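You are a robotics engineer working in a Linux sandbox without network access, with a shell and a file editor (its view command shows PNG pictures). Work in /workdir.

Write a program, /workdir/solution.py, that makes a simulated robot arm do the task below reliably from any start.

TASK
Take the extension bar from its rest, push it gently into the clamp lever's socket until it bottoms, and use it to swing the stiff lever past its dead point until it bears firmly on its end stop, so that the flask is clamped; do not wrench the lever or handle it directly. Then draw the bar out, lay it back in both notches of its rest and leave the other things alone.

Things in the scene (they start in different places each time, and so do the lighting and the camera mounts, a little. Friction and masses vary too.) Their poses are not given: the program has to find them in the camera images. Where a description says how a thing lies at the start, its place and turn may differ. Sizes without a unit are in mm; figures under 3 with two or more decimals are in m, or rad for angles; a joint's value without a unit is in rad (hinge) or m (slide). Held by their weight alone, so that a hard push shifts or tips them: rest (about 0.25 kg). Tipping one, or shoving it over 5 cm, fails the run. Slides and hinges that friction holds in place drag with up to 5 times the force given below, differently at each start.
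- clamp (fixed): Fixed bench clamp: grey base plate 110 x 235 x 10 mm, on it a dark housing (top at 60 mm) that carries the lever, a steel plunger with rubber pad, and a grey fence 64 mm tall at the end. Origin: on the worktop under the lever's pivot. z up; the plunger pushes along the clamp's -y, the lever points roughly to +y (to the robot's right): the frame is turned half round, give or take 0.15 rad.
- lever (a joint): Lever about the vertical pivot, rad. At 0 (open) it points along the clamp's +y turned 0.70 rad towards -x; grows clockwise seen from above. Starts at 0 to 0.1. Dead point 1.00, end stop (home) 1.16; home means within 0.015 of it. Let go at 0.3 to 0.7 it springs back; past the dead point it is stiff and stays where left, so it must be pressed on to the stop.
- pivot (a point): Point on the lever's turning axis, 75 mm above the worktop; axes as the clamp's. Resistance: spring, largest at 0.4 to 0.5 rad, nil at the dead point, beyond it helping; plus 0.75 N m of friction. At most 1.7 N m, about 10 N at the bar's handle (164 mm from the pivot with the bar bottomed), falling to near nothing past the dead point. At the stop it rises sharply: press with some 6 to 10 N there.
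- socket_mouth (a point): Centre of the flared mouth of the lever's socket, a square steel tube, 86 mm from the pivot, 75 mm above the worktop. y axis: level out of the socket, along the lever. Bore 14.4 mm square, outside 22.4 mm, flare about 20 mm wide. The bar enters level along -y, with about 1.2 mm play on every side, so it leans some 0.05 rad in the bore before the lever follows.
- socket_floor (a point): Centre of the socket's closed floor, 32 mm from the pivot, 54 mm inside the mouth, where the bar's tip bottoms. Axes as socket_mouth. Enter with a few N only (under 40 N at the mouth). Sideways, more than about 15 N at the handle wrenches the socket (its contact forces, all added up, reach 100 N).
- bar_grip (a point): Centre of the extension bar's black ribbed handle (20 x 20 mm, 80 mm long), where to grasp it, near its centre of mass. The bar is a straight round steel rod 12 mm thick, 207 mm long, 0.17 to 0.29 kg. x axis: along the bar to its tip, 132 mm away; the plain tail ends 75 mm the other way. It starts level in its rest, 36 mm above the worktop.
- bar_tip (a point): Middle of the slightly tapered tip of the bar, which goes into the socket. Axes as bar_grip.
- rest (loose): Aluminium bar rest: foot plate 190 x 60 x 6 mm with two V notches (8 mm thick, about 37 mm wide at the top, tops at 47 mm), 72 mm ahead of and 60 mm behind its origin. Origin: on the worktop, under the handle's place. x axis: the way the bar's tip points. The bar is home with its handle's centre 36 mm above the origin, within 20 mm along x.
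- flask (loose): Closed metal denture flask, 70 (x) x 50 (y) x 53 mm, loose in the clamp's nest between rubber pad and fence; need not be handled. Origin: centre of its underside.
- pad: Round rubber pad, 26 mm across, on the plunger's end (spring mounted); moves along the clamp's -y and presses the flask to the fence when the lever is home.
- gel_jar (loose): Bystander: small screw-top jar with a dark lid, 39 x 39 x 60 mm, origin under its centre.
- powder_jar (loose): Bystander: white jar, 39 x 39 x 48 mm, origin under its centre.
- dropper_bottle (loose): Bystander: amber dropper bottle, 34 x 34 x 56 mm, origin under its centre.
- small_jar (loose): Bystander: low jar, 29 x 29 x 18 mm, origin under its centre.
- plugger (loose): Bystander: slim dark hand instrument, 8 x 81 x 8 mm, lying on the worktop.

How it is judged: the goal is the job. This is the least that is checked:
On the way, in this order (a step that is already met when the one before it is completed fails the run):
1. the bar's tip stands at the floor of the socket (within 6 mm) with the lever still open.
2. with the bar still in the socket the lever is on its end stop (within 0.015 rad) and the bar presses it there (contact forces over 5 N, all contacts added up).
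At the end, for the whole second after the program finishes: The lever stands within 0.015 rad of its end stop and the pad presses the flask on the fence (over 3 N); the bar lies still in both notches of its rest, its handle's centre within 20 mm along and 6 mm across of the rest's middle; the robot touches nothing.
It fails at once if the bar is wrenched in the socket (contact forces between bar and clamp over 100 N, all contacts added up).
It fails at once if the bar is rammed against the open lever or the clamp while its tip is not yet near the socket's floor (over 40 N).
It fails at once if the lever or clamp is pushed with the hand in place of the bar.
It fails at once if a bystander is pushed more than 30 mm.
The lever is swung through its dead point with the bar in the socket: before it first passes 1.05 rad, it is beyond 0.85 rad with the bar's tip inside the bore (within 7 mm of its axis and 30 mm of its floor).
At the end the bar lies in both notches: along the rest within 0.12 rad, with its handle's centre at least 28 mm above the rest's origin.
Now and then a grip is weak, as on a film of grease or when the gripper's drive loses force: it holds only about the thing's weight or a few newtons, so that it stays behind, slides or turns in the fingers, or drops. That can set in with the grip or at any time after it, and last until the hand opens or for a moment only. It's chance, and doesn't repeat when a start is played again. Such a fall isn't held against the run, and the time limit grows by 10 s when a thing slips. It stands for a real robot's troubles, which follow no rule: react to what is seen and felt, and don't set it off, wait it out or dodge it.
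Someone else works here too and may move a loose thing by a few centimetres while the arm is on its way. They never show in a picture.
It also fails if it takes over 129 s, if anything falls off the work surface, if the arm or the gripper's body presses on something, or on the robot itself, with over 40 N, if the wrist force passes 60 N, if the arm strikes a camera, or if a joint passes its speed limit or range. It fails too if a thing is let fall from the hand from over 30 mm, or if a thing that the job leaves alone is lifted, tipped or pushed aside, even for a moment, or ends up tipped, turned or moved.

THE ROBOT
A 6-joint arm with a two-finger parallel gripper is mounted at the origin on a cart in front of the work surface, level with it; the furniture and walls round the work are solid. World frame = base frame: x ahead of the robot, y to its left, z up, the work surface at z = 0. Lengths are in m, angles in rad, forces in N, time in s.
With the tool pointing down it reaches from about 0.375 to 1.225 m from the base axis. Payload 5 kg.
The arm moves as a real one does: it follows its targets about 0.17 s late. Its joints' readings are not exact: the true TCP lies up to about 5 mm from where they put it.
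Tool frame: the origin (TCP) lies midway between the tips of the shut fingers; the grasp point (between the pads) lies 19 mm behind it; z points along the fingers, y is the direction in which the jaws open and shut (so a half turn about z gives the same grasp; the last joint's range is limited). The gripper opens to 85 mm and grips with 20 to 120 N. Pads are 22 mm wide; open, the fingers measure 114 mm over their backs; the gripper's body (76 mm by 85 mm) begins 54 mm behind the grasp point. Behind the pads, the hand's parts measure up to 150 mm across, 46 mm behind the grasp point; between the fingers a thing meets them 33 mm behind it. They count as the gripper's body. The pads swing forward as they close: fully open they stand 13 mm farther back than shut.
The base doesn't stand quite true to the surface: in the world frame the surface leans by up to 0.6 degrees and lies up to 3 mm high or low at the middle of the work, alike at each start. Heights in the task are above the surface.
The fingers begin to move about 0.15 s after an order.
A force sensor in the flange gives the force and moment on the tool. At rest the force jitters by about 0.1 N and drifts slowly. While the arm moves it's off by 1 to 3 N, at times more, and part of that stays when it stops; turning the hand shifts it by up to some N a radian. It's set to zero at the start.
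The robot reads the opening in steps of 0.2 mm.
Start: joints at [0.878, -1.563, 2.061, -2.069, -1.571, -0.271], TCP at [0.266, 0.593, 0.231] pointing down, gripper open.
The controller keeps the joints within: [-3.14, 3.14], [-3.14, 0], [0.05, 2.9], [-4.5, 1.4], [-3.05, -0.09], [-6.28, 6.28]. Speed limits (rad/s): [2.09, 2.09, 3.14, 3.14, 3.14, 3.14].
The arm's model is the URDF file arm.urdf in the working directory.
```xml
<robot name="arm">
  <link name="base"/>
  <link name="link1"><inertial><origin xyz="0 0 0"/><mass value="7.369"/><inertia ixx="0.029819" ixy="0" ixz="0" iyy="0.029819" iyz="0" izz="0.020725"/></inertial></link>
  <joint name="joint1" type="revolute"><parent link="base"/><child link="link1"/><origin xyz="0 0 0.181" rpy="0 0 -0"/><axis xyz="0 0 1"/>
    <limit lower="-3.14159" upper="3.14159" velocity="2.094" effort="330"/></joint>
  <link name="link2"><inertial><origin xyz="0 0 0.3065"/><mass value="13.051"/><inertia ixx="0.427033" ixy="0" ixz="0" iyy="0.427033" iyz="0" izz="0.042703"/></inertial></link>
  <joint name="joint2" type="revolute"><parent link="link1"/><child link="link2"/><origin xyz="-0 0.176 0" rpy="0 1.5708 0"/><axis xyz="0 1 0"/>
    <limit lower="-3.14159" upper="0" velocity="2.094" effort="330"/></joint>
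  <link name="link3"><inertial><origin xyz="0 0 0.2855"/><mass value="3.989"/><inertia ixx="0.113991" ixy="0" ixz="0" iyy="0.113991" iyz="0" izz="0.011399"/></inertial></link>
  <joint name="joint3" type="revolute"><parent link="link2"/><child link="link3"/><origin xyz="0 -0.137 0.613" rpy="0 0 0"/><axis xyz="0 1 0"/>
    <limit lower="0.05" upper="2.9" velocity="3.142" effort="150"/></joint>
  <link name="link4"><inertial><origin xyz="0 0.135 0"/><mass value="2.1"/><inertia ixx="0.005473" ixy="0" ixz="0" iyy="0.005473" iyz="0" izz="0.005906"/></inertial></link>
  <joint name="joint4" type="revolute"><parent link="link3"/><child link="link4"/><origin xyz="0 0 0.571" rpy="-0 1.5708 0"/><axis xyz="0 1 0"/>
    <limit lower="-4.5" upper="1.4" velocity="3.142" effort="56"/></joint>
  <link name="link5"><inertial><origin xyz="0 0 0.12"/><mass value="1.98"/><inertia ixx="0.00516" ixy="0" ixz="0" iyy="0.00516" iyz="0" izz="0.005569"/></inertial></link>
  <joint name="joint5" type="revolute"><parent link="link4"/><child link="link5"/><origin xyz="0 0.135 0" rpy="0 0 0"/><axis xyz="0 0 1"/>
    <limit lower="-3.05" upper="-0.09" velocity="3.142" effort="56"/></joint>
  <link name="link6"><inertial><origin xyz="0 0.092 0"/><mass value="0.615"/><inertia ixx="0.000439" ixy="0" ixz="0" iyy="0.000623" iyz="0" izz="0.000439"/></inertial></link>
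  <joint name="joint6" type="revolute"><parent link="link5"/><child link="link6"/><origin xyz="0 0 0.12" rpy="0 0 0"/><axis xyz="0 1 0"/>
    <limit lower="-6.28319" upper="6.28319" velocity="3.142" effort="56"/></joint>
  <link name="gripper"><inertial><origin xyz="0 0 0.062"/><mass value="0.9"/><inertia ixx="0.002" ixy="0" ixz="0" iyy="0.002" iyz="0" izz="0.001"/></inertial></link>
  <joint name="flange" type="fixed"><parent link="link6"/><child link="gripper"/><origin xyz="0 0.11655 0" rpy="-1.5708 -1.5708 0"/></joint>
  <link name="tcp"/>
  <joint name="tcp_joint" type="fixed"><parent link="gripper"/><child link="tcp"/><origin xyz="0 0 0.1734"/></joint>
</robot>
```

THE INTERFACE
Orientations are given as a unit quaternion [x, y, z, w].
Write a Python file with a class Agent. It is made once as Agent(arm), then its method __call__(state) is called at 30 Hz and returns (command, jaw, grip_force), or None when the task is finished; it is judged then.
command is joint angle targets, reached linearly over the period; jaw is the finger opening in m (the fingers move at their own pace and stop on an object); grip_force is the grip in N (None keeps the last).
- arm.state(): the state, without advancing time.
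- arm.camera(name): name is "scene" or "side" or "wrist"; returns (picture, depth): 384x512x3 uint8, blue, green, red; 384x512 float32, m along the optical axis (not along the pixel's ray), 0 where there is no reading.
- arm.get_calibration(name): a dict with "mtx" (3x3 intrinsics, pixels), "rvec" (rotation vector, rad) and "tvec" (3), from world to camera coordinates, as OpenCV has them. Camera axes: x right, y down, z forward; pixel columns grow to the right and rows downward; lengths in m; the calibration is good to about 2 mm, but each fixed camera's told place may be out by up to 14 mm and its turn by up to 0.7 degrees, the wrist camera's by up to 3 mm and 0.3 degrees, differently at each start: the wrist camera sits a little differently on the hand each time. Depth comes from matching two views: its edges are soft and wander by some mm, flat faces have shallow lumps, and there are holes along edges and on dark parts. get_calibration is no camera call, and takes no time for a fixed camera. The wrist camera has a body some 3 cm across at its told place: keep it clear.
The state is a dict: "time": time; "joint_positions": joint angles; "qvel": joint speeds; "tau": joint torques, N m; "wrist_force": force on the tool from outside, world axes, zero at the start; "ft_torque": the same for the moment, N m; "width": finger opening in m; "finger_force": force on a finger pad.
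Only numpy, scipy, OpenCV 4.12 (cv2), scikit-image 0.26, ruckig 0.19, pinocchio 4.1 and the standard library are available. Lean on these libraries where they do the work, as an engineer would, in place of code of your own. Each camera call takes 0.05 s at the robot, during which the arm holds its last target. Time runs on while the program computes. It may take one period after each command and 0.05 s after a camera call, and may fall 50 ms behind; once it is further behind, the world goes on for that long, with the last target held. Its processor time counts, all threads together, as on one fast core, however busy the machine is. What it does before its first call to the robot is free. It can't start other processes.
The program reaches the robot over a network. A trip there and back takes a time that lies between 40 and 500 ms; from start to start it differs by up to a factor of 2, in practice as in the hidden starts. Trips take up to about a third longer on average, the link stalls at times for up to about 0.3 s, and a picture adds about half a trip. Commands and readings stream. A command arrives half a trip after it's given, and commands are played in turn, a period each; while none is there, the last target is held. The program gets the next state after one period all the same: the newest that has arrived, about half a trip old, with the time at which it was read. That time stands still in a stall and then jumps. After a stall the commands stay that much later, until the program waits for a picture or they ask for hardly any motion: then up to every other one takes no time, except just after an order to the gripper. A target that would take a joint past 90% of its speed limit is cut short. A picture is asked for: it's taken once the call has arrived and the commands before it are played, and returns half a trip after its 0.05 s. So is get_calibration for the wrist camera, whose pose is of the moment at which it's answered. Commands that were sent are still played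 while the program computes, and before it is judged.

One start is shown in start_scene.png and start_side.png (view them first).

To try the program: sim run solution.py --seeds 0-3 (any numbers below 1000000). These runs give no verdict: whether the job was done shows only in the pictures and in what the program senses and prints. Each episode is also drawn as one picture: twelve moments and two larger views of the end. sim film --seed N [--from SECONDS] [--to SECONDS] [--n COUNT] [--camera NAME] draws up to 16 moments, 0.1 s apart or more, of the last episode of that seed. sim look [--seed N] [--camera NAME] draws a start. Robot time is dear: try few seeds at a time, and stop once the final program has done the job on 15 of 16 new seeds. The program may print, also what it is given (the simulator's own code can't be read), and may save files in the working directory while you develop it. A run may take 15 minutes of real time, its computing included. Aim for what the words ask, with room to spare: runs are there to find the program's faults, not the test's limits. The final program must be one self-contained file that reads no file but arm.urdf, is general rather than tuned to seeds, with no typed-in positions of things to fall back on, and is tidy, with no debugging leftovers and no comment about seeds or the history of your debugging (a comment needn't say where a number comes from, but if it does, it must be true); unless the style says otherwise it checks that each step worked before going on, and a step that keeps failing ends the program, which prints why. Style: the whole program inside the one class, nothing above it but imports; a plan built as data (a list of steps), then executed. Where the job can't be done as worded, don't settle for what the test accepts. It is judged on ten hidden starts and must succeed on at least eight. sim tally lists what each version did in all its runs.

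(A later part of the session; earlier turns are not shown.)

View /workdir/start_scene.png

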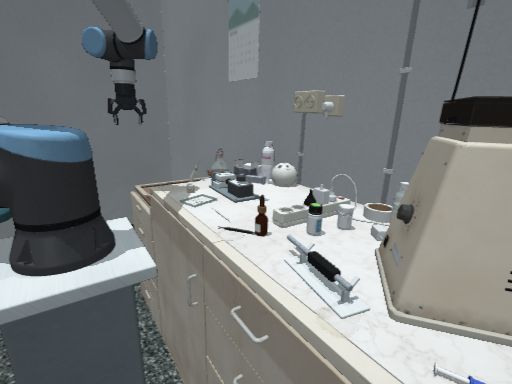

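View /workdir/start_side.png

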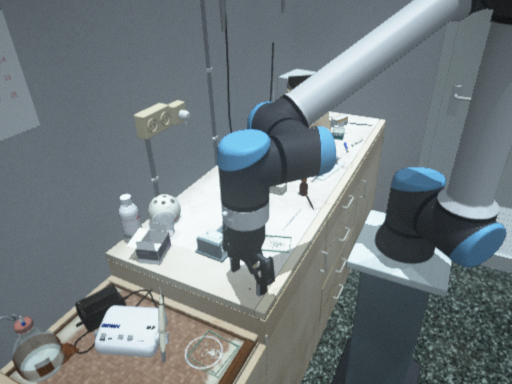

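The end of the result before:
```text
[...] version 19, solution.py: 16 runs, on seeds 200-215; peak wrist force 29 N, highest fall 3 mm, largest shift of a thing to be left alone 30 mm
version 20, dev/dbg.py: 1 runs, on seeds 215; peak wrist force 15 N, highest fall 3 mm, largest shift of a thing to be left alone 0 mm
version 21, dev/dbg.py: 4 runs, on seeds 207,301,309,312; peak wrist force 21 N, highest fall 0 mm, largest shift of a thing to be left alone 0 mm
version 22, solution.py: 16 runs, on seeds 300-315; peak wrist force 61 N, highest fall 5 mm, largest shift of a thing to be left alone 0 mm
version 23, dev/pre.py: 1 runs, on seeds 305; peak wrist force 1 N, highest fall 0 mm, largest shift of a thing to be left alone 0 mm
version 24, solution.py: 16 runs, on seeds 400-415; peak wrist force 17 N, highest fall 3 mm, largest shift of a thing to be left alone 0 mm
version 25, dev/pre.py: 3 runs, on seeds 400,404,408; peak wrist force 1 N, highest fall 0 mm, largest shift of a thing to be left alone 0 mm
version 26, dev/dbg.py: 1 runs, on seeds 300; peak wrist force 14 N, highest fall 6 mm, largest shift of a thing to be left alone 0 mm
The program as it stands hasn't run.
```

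```bash
cd /workdir && sim run solution.py --seeds 500-503; sim tally | tail -3
```

```text
seed 500: ran (78.03 s, 1.4 s of it while the program computed)
  peaks (forces smoothed over 0.04 s; joint_speed as a share of its limit): {'wrist_N': 15.88, 'joint_speed': 0.44}
  printed:
    Done: the flask is clamped and the bar is back in its rest.
seed 501: ran (79.7 s, 1.31 s of it while the program computed)
  peaks (forces smoothed over 0.04 s; joint_speed as a share of its limit): {'wrist_N': 16.94, 'joint_speed': 0.42}
  printed:
    Done: the flask is clamped and the bar is back in its rest.
seed 502: ran (82.58 s, 1.46 s of it while the program computed)
  peaks (forces smoothed over 0.04 s; joint_speed as a share of its limit): {'wrist_N': 14.93, 'joint_speed': 0.42}
  printed:
    Done: the flask is clamped and the bar is back in its rest.
seed 503: ran (99.02 s, 2.52 s of it while the program computed)
  peaks (forces smoothed over 0.04 s; joint_speed as a share of its limit): {'wrist_N': 15.04, 'joint_speed': 0.45}
  printed:
    26.5 s: could not bottom the bar in the socket: the bar has slid 6.6 mm and turned 0.28 rad in the fingers
    Done: the flask is clamped and the bar is back in its rest.
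seed 500 drawn, picture: /workdir/pics/film_125_500.png
seed 501 drawn, picture: /workdir/pics/film_125_501.png
seed 502 drawn, picture: /workdir/pics/film_125_502.png
seed 503 drawn, picture: /workdir/pics/film_125_503.png
4 run
version 25, dev/pre.py: 3 runs, on seeds 400,404,408; peak wrist force 1 N, highest fall 0 mm, largest shift of a thing to be left alone 0 mm
version 26, dev/dbg.py: 1 runs, on seeds 300; peak wrist force 14 N, highest fall 6 mm, largest shift of a thing to be left alone 0 mm
version 27, solution.py as it stands: 4 runs, on seeds 500-503; peak wrist force 17 N, highest fall 3 mm, largest shift of a thing to be left alone 0 mm
```

View /workdir/pics/film_125_503.png

```bash
cd /workdir && sim tally --help 2>&1 | head -20
```

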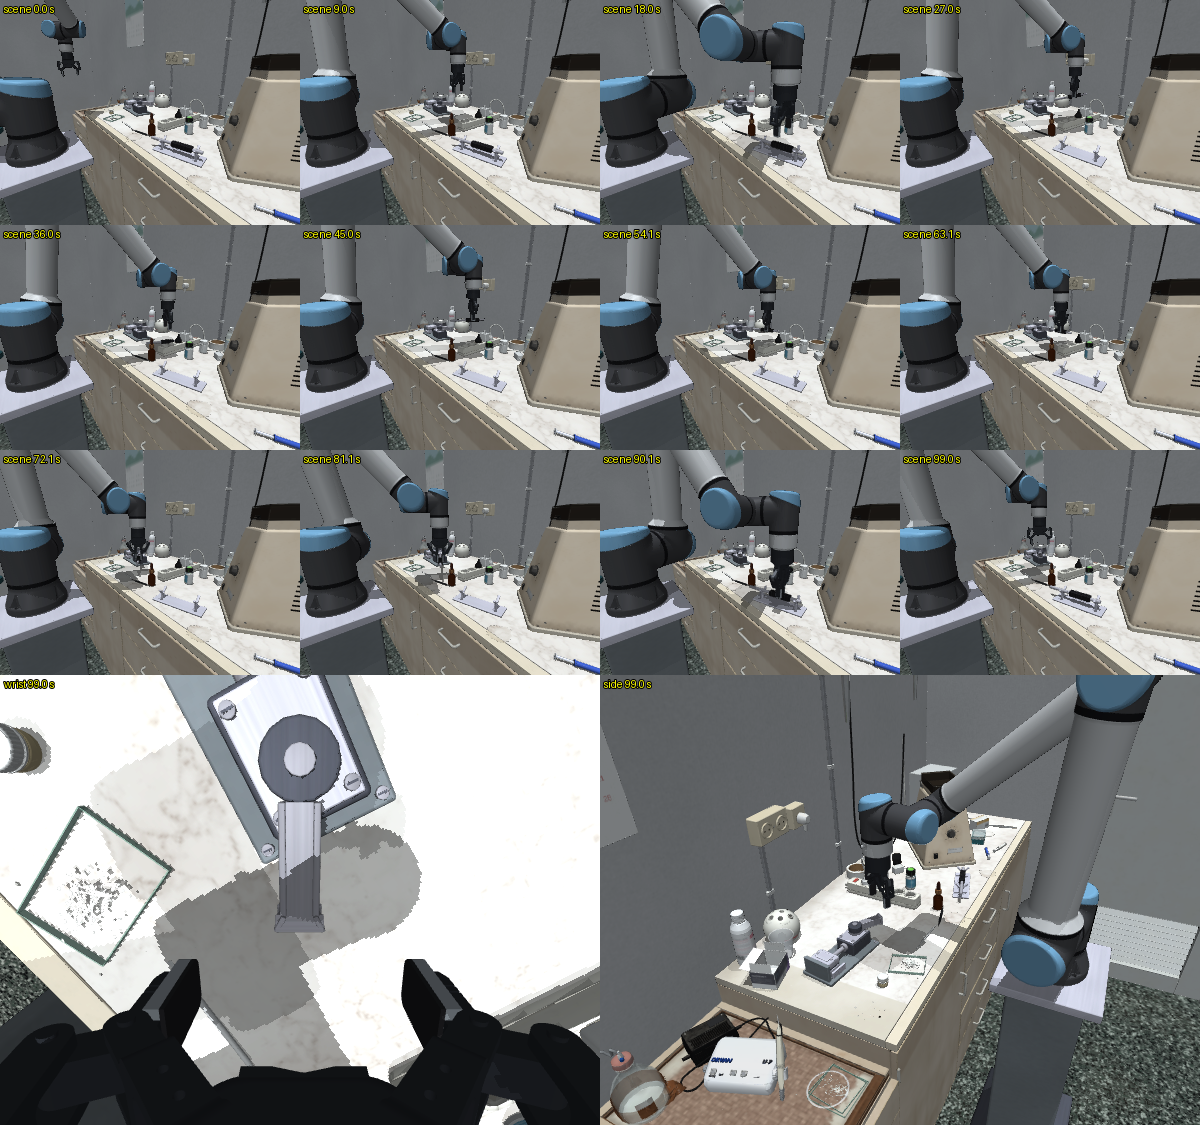

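```text
usage: sim tally [-h] [program]

positional arguments:
  program

options:
  -h, --help  show this help message and exit
```

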